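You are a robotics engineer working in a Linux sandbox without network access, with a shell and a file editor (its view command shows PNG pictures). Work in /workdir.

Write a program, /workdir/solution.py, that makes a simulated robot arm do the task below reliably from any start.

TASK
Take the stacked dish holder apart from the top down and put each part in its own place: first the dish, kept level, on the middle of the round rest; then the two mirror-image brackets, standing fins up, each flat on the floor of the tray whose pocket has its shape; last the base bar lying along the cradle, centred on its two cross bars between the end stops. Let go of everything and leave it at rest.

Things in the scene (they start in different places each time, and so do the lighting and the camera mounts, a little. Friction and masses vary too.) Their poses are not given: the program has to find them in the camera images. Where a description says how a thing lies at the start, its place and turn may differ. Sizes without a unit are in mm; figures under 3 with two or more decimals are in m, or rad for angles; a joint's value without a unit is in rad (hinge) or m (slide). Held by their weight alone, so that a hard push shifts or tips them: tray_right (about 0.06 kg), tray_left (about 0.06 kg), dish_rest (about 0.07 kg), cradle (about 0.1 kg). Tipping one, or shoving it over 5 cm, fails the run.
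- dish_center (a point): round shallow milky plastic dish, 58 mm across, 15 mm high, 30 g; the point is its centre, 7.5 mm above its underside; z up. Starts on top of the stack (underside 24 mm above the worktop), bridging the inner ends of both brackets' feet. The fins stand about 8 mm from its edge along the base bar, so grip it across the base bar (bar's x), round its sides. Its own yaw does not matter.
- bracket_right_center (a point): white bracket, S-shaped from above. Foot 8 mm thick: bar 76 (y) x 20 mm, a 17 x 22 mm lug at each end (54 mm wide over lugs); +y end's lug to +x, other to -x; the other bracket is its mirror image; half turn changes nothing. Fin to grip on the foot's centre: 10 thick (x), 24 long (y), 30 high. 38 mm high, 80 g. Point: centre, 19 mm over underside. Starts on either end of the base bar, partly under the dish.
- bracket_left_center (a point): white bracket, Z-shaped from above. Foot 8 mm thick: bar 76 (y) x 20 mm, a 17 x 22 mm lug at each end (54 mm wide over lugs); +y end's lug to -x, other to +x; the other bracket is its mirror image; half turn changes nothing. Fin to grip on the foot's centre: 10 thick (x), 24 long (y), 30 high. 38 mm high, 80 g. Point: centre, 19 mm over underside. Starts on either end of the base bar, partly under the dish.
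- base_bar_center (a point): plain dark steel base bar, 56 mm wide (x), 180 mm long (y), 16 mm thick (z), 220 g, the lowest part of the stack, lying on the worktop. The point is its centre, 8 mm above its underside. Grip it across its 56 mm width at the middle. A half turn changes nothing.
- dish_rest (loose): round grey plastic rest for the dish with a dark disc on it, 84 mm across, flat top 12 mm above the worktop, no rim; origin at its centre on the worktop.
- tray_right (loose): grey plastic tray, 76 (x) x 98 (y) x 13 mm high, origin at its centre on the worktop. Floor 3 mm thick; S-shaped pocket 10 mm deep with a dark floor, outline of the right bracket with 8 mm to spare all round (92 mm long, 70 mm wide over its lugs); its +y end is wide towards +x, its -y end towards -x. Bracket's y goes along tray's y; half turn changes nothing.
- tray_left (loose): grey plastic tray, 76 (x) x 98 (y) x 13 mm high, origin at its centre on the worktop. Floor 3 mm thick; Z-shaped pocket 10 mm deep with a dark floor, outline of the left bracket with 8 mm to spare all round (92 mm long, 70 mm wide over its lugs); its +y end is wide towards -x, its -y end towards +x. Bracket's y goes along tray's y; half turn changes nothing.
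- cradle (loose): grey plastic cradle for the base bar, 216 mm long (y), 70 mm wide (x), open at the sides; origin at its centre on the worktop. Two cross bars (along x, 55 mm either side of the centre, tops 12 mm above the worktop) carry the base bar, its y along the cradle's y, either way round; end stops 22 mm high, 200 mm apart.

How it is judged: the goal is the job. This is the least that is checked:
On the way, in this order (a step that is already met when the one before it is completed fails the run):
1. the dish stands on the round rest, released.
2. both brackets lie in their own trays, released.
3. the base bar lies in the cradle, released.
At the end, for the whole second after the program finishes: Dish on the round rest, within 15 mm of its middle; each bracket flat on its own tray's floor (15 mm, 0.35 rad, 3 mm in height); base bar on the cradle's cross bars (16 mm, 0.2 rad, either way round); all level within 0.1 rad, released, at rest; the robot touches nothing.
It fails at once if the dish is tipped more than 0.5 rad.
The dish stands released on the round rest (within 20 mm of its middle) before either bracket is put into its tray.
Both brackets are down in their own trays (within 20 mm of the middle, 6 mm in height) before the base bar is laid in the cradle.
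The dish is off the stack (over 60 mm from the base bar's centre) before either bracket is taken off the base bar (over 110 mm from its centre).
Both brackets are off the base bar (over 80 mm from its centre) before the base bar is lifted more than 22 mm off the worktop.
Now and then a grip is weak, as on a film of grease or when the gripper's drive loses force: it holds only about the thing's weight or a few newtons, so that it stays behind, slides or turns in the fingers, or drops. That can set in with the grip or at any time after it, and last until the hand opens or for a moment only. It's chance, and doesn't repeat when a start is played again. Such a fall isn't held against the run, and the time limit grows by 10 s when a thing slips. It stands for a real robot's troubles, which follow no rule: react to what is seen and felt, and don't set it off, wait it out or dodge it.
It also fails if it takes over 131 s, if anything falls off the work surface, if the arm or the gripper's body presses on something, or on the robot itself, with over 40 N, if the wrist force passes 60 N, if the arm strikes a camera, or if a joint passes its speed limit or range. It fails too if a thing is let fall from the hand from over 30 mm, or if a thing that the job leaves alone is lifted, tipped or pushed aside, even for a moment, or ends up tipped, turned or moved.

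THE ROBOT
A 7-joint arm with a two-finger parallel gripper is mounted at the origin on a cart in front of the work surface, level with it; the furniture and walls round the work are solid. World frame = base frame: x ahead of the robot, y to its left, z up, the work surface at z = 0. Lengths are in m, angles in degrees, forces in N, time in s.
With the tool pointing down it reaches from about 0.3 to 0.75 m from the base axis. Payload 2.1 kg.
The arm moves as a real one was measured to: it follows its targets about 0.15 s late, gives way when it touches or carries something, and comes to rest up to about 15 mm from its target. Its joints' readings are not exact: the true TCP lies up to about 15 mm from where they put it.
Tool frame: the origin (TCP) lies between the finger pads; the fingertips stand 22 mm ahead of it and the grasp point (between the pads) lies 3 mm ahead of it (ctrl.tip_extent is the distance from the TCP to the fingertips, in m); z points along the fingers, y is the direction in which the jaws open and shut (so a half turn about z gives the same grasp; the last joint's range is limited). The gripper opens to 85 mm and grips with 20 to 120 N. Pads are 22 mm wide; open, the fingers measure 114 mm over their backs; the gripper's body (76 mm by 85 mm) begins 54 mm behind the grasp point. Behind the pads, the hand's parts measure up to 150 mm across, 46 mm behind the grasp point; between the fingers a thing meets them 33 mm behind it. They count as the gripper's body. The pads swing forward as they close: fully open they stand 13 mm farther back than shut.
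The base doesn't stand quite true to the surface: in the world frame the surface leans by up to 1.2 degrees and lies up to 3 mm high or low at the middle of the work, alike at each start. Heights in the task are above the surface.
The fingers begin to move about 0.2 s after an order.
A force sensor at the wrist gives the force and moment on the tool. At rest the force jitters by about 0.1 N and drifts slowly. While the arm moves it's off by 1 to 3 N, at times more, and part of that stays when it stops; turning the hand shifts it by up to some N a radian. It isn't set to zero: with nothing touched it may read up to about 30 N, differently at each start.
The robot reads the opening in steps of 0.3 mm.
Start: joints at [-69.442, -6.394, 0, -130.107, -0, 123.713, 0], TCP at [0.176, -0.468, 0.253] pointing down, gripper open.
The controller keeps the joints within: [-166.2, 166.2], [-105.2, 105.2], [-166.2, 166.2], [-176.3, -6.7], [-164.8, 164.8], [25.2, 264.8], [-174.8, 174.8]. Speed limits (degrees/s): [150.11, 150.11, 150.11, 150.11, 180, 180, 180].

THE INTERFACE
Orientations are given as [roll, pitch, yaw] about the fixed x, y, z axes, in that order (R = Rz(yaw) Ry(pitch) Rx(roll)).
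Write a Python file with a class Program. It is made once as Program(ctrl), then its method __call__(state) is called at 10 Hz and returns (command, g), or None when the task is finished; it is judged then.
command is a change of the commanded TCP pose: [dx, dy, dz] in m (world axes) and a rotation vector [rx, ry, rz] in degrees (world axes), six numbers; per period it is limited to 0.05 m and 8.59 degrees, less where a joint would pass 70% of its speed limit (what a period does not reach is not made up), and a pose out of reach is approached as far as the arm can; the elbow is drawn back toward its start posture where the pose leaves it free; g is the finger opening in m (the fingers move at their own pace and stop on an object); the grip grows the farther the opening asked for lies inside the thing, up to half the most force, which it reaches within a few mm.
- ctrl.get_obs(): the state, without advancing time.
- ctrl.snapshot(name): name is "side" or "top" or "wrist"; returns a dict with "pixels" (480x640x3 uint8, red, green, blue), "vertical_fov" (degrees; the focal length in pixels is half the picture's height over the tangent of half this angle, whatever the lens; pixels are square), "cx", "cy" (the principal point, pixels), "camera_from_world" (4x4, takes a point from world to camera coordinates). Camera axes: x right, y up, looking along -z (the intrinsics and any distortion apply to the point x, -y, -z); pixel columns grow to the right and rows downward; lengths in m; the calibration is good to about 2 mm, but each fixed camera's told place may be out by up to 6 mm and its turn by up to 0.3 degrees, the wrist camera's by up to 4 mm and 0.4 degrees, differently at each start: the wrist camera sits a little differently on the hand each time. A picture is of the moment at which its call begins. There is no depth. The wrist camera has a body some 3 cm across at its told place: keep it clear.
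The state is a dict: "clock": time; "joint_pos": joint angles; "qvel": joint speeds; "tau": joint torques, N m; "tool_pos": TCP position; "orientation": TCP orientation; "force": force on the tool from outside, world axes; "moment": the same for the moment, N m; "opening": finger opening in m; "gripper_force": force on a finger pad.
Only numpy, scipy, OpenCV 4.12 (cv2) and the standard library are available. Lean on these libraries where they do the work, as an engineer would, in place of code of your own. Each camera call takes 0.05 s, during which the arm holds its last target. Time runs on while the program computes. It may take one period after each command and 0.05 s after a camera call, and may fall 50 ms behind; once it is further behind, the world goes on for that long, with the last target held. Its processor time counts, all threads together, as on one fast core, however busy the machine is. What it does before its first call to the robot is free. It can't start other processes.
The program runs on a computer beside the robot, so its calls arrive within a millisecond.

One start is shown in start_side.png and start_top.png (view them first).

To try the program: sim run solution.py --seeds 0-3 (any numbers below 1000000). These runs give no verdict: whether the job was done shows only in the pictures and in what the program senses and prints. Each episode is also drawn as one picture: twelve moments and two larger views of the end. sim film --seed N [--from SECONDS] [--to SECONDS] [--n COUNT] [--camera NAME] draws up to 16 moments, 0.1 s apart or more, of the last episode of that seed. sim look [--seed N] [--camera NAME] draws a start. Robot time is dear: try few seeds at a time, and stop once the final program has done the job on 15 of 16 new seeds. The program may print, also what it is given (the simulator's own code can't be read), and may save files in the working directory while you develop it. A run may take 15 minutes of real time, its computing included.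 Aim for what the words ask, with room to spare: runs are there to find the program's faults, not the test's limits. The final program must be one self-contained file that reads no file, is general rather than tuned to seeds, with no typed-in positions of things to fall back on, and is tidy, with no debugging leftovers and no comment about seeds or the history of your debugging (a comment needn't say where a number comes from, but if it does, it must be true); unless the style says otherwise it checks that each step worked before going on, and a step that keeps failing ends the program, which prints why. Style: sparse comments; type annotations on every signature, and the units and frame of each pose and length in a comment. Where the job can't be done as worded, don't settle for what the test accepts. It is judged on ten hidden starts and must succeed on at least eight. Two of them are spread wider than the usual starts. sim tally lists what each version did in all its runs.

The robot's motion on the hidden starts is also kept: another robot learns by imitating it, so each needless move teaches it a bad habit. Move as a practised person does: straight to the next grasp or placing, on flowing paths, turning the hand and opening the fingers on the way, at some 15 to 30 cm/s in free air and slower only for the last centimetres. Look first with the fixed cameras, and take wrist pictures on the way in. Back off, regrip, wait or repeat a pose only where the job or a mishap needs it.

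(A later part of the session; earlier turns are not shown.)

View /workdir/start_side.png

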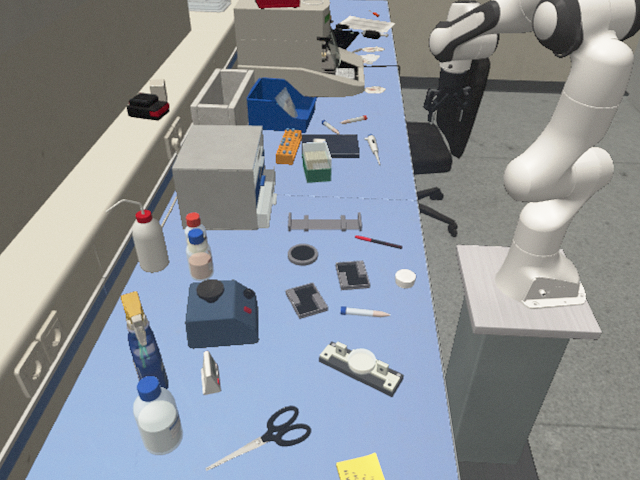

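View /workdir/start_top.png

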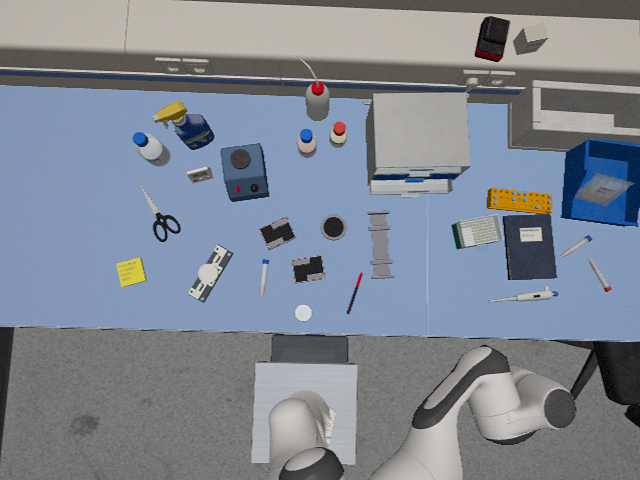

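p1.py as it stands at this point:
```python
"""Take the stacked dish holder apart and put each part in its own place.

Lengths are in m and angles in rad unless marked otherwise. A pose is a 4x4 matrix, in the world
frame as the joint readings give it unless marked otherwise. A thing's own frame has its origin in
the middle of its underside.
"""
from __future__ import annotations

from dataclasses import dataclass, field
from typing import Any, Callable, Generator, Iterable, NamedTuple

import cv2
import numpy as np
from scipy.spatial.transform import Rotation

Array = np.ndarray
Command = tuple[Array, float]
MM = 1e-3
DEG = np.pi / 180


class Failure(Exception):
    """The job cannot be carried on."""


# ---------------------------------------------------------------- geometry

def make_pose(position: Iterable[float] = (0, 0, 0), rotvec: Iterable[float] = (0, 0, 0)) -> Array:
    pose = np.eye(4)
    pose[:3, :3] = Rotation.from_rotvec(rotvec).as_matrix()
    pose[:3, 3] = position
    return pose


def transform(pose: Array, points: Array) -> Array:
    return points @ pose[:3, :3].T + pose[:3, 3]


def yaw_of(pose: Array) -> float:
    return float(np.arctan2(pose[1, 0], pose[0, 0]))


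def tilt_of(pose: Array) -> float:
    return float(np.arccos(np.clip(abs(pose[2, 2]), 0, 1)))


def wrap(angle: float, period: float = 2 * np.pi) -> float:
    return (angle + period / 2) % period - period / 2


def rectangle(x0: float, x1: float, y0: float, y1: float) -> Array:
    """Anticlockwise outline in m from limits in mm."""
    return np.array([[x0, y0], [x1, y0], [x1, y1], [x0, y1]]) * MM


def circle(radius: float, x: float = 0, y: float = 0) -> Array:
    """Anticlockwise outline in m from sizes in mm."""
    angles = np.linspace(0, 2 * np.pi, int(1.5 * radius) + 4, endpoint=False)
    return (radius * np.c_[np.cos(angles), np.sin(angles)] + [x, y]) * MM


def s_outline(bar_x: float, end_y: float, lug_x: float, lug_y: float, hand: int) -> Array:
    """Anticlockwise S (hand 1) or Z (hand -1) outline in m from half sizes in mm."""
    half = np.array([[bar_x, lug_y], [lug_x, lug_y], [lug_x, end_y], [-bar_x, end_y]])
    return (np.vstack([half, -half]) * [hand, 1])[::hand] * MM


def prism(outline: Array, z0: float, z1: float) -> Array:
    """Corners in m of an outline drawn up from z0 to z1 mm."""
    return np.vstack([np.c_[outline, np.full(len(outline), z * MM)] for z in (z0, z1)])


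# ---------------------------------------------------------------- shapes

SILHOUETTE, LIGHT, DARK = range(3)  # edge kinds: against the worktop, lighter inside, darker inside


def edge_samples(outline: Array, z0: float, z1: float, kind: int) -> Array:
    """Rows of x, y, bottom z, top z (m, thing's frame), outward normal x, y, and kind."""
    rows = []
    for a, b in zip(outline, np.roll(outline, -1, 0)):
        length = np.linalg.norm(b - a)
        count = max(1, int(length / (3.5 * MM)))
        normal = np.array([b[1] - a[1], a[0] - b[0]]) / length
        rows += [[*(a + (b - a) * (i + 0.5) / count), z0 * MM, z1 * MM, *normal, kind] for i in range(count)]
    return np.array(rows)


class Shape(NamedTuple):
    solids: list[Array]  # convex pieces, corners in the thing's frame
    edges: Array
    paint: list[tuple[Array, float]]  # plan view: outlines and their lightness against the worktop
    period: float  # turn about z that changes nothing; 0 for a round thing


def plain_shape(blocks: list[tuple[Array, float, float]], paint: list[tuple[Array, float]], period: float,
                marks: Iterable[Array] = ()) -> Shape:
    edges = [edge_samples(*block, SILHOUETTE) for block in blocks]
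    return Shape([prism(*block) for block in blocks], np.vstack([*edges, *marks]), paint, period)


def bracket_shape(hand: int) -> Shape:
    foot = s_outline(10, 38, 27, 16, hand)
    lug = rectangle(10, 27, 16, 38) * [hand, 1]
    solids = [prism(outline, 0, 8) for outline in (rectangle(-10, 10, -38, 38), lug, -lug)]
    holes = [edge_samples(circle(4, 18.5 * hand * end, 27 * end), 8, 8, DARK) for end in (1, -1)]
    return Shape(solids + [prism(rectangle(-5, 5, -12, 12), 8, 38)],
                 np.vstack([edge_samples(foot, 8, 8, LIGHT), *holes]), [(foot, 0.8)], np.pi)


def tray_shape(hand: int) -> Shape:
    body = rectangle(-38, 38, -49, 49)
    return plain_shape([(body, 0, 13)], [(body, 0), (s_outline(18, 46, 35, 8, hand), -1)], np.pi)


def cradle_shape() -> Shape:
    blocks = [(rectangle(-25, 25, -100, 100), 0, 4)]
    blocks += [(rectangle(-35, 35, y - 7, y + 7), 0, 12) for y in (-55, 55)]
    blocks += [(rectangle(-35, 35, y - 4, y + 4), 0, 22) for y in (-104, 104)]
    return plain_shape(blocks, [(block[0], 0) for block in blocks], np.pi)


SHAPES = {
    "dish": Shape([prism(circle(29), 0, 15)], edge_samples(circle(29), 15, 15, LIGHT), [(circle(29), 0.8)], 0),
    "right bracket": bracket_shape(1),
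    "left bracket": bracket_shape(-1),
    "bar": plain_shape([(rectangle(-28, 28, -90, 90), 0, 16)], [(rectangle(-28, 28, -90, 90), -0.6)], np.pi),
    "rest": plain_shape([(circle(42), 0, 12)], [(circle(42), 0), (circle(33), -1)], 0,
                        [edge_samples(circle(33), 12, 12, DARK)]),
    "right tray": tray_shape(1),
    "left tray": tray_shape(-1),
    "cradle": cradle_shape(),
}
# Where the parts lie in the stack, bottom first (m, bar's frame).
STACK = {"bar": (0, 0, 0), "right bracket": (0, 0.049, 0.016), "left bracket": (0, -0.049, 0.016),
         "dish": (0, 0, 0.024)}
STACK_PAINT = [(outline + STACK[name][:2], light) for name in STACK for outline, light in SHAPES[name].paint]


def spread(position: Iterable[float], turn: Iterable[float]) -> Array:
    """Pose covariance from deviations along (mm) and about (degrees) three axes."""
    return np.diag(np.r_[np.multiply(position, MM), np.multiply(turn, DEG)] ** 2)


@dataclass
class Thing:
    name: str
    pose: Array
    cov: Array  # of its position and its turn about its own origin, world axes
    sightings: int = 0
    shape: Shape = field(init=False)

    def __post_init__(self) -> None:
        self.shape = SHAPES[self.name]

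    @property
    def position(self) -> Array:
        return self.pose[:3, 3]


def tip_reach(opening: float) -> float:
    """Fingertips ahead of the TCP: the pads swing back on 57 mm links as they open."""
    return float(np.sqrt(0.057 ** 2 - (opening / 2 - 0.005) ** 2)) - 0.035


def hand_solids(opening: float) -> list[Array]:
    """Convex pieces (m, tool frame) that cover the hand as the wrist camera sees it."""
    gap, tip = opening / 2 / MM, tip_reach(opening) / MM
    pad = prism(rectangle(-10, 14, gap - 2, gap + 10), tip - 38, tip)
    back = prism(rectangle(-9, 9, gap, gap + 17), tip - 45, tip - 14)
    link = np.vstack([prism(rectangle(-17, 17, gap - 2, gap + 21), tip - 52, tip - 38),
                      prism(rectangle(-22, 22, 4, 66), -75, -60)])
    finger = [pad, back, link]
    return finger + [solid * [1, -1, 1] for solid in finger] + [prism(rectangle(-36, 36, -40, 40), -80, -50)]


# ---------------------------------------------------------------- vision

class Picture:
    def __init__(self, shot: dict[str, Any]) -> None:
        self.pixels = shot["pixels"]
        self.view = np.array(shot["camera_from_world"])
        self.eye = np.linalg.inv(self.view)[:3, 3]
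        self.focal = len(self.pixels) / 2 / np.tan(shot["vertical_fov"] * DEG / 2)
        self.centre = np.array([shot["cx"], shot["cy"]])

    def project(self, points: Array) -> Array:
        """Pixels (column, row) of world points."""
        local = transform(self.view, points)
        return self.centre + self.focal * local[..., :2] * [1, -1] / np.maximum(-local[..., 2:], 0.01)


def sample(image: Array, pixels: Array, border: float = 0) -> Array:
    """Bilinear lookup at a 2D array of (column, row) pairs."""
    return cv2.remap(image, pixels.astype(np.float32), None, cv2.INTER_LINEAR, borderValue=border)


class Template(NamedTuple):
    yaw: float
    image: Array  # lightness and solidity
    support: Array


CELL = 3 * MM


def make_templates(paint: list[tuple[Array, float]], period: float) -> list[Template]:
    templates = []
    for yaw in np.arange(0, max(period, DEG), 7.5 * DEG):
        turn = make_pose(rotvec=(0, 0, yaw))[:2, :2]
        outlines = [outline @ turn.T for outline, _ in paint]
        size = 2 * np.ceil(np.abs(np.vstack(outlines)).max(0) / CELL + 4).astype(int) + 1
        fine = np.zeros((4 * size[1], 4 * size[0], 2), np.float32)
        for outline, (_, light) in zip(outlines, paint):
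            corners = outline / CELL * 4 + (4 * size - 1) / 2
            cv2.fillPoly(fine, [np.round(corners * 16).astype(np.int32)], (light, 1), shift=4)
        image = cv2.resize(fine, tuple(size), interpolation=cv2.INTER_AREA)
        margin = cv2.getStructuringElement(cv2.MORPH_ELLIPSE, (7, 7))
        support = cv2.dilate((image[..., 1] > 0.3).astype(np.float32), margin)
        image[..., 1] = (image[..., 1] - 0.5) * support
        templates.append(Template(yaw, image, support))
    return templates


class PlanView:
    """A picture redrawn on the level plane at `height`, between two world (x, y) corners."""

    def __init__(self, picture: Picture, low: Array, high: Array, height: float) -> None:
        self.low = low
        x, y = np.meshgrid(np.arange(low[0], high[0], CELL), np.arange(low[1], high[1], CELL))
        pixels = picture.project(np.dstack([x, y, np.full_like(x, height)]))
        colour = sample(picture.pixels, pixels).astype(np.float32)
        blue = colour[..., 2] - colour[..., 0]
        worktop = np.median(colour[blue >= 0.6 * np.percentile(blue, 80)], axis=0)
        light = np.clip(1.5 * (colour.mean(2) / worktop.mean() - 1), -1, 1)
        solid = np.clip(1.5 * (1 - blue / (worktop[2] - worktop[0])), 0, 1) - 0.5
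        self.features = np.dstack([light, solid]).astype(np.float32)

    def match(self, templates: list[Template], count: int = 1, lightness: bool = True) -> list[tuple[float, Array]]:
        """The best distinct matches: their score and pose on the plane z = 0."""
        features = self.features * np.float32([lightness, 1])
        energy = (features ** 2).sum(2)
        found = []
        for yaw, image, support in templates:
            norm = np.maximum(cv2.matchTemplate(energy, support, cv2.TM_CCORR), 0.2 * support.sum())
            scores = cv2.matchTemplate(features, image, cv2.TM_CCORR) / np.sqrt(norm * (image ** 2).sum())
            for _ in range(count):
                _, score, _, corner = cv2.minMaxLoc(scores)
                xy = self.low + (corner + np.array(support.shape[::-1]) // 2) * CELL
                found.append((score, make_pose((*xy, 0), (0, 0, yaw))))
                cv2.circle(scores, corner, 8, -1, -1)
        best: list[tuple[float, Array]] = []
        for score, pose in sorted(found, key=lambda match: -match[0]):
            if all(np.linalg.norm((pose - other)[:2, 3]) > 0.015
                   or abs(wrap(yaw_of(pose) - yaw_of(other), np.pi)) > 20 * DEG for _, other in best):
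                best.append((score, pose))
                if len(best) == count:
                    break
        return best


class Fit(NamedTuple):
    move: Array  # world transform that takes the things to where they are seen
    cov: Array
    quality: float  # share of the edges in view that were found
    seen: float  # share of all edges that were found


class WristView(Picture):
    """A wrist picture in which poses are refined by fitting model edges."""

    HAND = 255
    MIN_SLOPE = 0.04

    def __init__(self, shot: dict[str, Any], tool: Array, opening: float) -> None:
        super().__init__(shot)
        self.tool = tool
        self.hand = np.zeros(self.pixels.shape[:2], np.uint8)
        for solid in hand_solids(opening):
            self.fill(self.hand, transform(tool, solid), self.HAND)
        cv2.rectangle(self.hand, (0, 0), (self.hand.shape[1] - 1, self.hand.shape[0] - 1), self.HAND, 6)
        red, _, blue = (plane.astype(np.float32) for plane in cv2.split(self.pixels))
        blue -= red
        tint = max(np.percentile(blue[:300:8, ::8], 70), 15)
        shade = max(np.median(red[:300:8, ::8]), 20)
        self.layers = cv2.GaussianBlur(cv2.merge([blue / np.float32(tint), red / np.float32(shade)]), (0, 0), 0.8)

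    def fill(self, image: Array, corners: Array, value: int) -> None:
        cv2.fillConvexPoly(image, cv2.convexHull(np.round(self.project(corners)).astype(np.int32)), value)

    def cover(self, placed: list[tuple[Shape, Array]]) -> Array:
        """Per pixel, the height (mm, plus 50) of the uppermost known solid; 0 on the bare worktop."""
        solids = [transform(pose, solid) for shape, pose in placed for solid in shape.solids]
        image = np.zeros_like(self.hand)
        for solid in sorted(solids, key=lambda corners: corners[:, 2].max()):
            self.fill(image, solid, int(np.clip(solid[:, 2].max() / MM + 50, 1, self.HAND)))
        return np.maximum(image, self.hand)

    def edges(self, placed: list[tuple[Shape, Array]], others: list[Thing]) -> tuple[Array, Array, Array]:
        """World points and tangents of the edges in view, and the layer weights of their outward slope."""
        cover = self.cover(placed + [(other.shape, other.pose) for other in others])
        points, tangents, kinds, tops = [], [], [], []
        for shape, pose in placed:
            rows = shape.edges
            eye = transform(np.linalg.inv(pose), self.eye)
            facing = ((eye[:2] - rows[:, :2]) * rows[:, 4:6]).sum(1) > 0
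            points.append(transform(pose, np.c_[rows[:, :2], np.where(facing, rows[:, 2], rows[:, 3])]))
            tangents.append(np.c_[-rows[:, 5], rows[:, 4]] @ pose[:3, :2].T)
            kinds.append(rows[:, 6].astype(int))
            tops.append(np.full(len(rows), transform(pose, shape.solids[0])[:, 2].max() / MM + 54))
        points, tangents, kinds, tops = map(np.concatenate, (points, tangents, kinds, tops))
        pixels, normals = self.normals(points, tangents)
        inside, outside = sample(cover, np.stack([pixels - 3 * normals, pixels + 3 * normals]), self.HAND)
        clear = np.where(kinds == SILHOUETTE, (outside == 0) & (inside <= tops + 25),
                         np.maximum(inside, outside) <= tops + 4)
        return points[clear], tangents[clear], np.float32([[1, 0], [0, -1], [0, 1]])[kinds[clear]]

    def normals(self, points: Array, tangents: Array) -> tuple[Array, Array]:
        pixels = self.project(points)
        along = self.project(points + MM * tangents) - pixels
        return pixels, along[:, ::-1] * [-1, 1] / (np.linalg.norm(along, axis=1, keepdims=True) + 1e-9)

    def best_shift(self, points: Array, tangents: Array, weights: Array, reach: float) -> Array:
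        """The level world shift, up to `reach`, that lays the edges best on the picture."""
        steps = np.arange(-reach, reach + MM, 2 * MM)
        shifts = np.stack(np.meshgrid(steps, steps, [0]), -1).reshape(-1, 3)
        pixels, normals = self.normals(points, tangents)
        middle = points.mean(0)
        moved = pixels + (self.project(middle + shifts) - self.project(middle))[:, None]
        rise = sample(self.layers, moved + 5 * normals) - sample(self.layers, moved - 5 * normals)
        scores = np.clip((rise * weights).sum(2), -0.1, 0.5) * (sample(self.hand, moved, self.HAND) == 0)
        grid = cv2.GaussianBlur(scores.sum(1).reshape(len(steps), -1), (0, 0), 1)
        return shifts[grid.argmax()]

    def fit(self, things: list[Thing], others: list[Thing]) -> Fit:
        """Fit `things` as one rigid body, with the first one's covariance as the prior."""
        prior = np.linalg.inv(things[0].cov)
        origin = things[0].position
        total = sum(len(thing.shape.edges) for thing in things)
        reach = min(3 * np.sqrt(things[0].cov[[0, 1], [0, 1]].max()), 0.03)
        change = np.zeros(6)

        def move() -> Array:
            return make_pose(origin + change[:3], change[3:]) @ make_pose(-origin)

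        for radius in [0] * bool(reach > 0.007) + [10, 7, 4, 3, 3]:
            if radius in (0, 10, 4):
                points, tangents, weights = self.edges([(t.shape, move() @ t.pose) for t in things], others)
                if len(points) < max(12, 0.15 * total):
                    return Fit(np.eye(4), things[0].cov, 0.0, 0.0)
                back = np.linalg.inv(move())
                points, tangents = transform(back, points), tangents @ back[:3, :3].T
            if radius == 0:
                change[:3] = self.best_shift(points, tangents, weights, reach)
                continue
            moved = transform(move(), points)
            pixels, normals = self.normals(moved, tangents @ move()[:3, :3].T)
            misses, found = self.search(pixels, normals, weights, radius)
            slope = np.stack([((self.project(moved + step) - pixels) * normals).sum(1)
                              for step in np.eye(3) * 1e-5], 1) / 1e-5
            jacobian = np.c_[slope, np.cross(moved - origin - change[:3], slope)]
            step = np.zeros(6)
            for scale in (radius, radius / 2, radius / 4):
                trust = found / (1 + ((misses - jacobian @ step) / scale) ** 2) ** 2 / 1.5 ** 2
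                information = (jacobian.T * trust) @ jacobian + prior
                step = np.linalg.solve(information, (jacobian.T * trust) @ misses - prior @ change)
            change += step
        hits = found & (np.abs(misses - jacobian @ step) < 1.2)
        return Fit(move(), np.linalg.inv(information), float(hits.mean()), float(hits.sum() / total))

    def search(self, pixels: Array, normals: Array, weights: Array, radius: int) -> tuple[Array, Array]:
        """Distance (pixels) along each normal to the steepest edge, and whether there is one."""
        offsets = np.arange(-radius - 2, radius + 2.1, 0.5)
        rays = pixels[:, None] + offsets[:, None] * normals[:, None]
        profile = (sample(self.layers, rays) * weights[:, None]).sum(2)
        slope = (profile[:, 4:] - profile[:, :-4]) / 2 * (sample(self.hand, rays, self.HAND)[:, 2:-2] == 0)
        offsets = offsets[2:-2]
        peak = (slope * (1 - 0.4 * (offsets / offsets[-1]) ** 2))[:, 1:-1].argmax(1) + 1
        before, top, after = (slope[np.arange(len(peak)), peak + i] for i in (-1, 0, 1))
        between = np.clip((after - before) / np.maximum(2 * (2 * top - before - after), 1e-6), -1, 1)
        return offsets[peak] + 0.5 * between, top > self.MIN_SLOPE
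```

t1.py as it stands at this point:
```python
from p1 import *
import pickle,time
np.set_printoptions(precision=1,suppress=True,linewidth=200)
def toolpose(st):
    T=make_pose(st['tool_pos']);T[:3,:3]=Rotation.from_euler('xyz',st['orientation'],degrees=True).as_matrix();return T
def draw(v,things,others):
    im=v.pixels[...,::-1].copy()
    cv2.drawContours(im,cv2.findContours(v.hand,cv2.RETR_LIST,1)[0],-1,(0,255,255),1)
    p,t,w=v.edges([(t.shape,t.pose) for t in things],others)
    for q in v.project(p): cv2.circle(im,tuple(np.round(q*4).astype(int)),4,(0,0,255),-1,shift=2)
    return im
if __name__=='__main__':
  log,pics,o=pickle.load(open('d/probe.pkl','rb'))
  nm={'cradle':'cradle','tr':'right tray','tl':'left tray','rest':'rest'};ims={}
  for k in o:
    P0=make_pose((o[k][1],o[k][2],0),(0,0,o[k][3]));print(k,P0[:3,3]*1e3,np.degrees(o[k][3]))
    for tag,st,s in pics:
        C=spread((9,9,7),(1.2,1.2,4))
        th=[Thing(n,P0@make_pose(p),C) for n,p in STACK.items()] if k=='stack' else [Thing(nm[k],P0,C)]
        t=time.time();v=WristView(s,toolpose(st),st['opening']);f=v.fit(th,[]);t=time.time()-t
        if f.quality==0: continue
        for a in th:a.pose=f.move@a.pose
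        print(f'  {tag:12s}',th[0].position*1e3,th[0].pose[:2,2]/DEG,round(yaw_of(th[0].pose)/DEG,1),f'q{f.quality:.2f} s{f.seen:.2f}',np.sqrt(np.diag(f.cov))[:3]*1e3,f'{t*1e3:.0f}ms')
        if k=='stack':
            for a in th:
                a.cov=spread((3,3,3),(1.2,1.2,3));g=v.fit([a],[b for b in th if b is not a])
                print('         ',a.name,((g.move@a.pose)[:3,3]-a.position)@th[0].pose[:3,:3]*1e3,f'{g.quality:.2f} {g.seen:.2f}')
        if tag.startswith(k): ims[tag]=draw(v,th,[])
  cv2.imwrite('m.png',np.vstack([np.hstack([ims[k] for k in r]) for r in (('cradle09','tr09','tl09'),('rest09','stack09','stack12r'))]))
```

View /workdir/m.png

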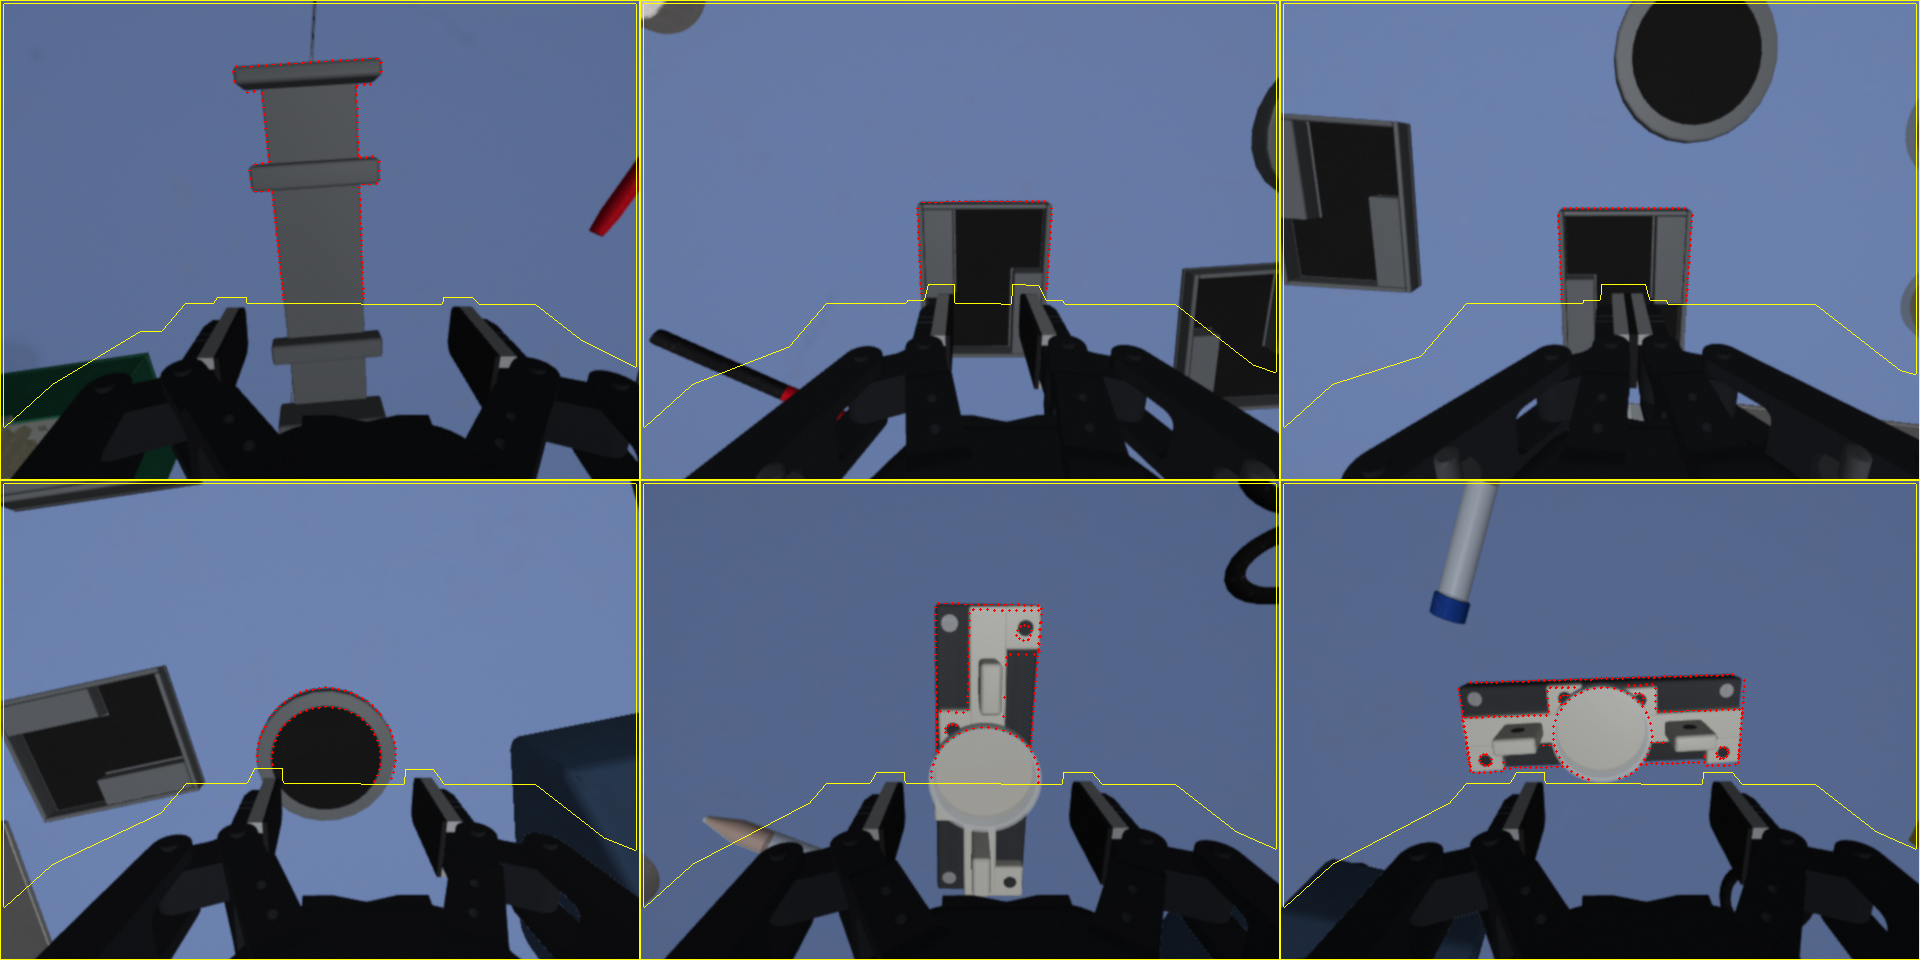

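```bash
cd /workdir; python3 - <<'E'
s=open('p1.py').read()
a=s.index('    pad = prism(rect');b=s.index('# ---------------------------------------------------------------- vision')
s=s[:a]+'''    pad = prism(rectangle(-9, 14, gap - 3, gap + 9), tip - 40, tip - 1)
    back = prism(rectangle(-7, 9, gap, gap + 17), tip - 45, tip - 14)
    link = np.vstack([prism(rectangle(-11, 17, gap - 3, gap + 27), tip - 52, tip - 40),
                      prism(rectangle(-17, 22, 10, 62), -75, -58)])
    finger = [pad, back, link]
    return finger + [solid * [1, -1, 1] for solid in finger] + [prism(rectangle(-19, 19, -40, 40), -80, -61)]


'''+s[b:]
s=s.replace('0.049','0.05').replace('edge_samples(circle(29), 15','edge_samples(circle(29.3), 15')
open('p1.py','w').write(s)
E
python3 t1.py | grep -A4 -E "^  stack"; cat > t2.py <<'E'
from t1 import *
from scipy.optimize import least_squares
np.set_printoptions(precision=2)
DH=[(0,.333,0),(0,0,-90),(0,.316,90),(.0825,0,90),(-.0825,.384,-90),(0,0,90),(.088,0,90)]
def fk(q):
    T=np.eye(4)
    for (a,d,al),t in zip(DH,q): T=T@make_pose((a,0,0),(al*DEG,0,0))@make_pose((0,0,d),(0,0,t))
    return T
log,pics,o=pickle.load(open('d/probe.pkl','rb'))
for i in(0,20): F=np.linalg.inv(fk(pics[i][1]['joint_pos']*DEG))@toolpose(pics[i][1]);print(F[:3,3]*1e3,Rotation.from_matrix(F[:3,:3]).as_rotvec()/DEG)
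nm={'cradle':'cradle','tr':'right tray','tl':'left tray','rest':'rest','stack':'bar'};obs=[]
for j,k in enumerate(nm):
    P0=make_pose((o[k][1],o[k][2]-.012,0),(0,0,o[k][3]))
    for tag,st,s in pics:
        C=spread((9,9,9),(4,4,4));th=[Thing(n,P0@make_pose(p),C) for n,p in STACK.items()] if k=='stack' else [Thing(nm[k],P0,C)]
        v=WristView(s,toolpose(st),st['opening']);f=v.fit(th,[])
        if k=='stack':
            for a in th:a.pose=f.move@a.pose
            f=v.fit(th[:1],th[1:])
        if f.quality>.8 and f.seen>.45: obs.append((j,st,f.move@th[0].pose,f.cov,tag))
P0=[(o[k][1],o[k][2],o[k][3]) for k in nm]
def res(x,raw=False):
    r=[];M=make_pose(x[7:10],x[10:13]);Tb=make_pose((.5,0,x[13]),(x[14],x[15],0))@make_pose((-.5,0,0))
    for j,st,P,C,_ in obs:
        T=fk(st['joint_pos']*DEG+x[:7])@F@M;p=x[16+3*j:19+3*j]
        Q=toolpose(st)@np.linalg.inv(T)@Tb@make_pose((p[0],p[1],0),(0,0,p[2]))
        e=np.r_[(P-Q)[:3,3],Rotation.from_matrix(P[:3,:3]@Q[:3,:3].T).as_rotvec()]
        r.append(e if raw else np.linalg.solve(np.linalg.cholesky(C),e))
    if raw: return np.array(r)
    return np.r_[np.concatenate(r),x[:7]/DEG,x[7:10]/.003,x[10:13]/.3/DEG,x[13]/.003,x[14:16]/DEG,((x[16:].reshape(5,3)-P0)/[.006,.006,.1]).ravel()]
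r=least_squares(res,np.r_[np.zeros(16),np.ravel(P0)],x_scale=.01);x=r.x
print('dq',x[:7]/DEG,'mount',x[7:10]*1e3,x[10:13]/DEG,'table',x[13]*1e3,x[14:16]/DEG,'rms',np.sqrt(np.mean(r.fun**2)))
e=res(x,True)*np.r_[[1e3]*3,[1/DEG]*3]
for j in range(5): m=np.array([a[0]==j for a in obs]);print(j,e[m].mean(0),e[m].std(0))
E
python3 t2.py
```

View /workdir/m.png

```text
  stack16_mv   [ 518.  -103.5    8.3] [ 0.1 -0.1] 7.3 q0.98 s0.56 [0.2 1.5 1.9] 7ms
tl [ 677. -108.    0.] 12.000000000000002
  tr16_mv      [ 679.4 -114.7   -5.3] [0.5 0.9] 12.1 q1.00 s0.48 [3.1 1.8 3.5] 8ms
  tr16         [ 681.4 -120.5   -0.5] [-0.2  0.6] 12.1 q1.00 s0.69 [1.6 0.5 2.3] 9ms
  tr09_mv      [ 680.6 -119.     1.7] [0.4 1.5] 11.7 q1.00 s0.79 [1.4 0.5 1.8] 12ms
--
  stack16_mv   [498.3 251.4   0.4] [-0.6  0.5] 31.0 q0.81 s0.38 [0.4 0.4 1.2] 12ms
          bar [ 0.3 -0.5 -1.2] 0.90 0.48
          right bracket [0. 0. 0.] 0.00 0.00
          left bracket [-0.3  0.4 -0.9] 1.00 0.79
          dish [ 1.5 -2.3  1.1] 1.00 0.64
  stack16      [502.2 254.2   2.6] [0. 1.] 30.4 q0.79 s0.62 [0.3 0.3 0.7] 18ms
          bar [-0.1 -0.2 -1. ] 0.93 0.75
          right bracket [ 0.6  0.6 -1.6] 1.00 0.77
          left bracket [-0.7 -0.2 -0.2] 1.00 0.66
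          dish [-0.1  0.2  4.7] 0.87 0.83
  stack09_mv   [501.6 255.3   2.8] [0.2 1. ] 30.5 q0.76 s0.56 [0.2 0.2 0.6] 18ms
          bar [-0.1 -0.2 -0.8] 0.92 0.74
          right bracket [ 0.8  0.6 -1.2] 0.98 0.69
          left bracket [-0.8 -0.1 -0.2] 0.97 0.64
          dish [-0.2  0.5  4.7] 0.87 0.83
  stack09      [500.9 256.7   2.8] [0.3 0.8] 30.5 q0.65 s0.40 [0.2 0.2 0.5] 21ms
          bar [ 0.  -0.2 -1.5] 0.89 0.59
          right bracket [ 0.7  0.5 -1.1] 0.95 0.66
          left bracket [-0.6 -0.2 -0.2] 0.97 0.34
          dish [-0.1  0.7  4.5] 0.89 0.85
  stack12r_mv  [502.  258.7   2.3] [-0.   0.3] 30.8 q0.63 s0.34 [0.2 0.3 0.9] 15ms
          bar [ 0.4 -0.  -2.7] 0.99 0.59
          right bracket [ 0.9  0.5 -1.3] 0.95 0.66
          left bracket [0. 0. 0.] 0.00 0.00
          dish [-1.   0.3  5. ] 0.89 0.83
  stack12r     [501.7 260.9   2.5] [-0.8 -0.1] 30.9 q0.65 s0.46 [0.2 0.2 0.5] 17ms
          bar [ 0.2 -1.2 -1. ] 0.80 0.58
          right bracket [ 1.   0.6 -1.8] 1.00 0.64
          left bracket [-1.2  0.3  0.9] 0.95 0.64
          dish [-0.9 -0.9  3.8] 0.79 0.79
[  0.   -0.  258.4] [0. 0. 0.]
[  0.   -0.  258.4] [ 0. -0.  0.]
dq [-0.05 -0.48  0.53 -0.67  1.6   0.33  0.15] mount [-2.9   1.03  0.68] [ 0.23 -0.17  0.01] table 3.4797263083673102 [-0.56  0.01] rms 0.8938682695679978
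0 [-0.03 -0.05 -0.37 -0.21 -0.54  0.02] [0.03 0.14 0.27 0.03 0.05 0.01]
1 [ 0.11  0.19 -0.75  0.48 -0.32  0.06] [0.26 1.   1.28 0.77 0.57 0.11]
2 [ 0.47  0.01 -0.52  0.41 -0.13  0.11] [0.72 0.45 1.25 0.3  0.36 0.11]
3 [ 0.48  0.18 -0.76  0.9  -0.31 -0.11] [0.8  0.1  1.02 0.57 0.96 0.09]
4 [ 0.84 -0.29 -1.29  1.23 -1.36  0.14] [0.91 0.66 1.87 0.62 1.42 0.11]
```

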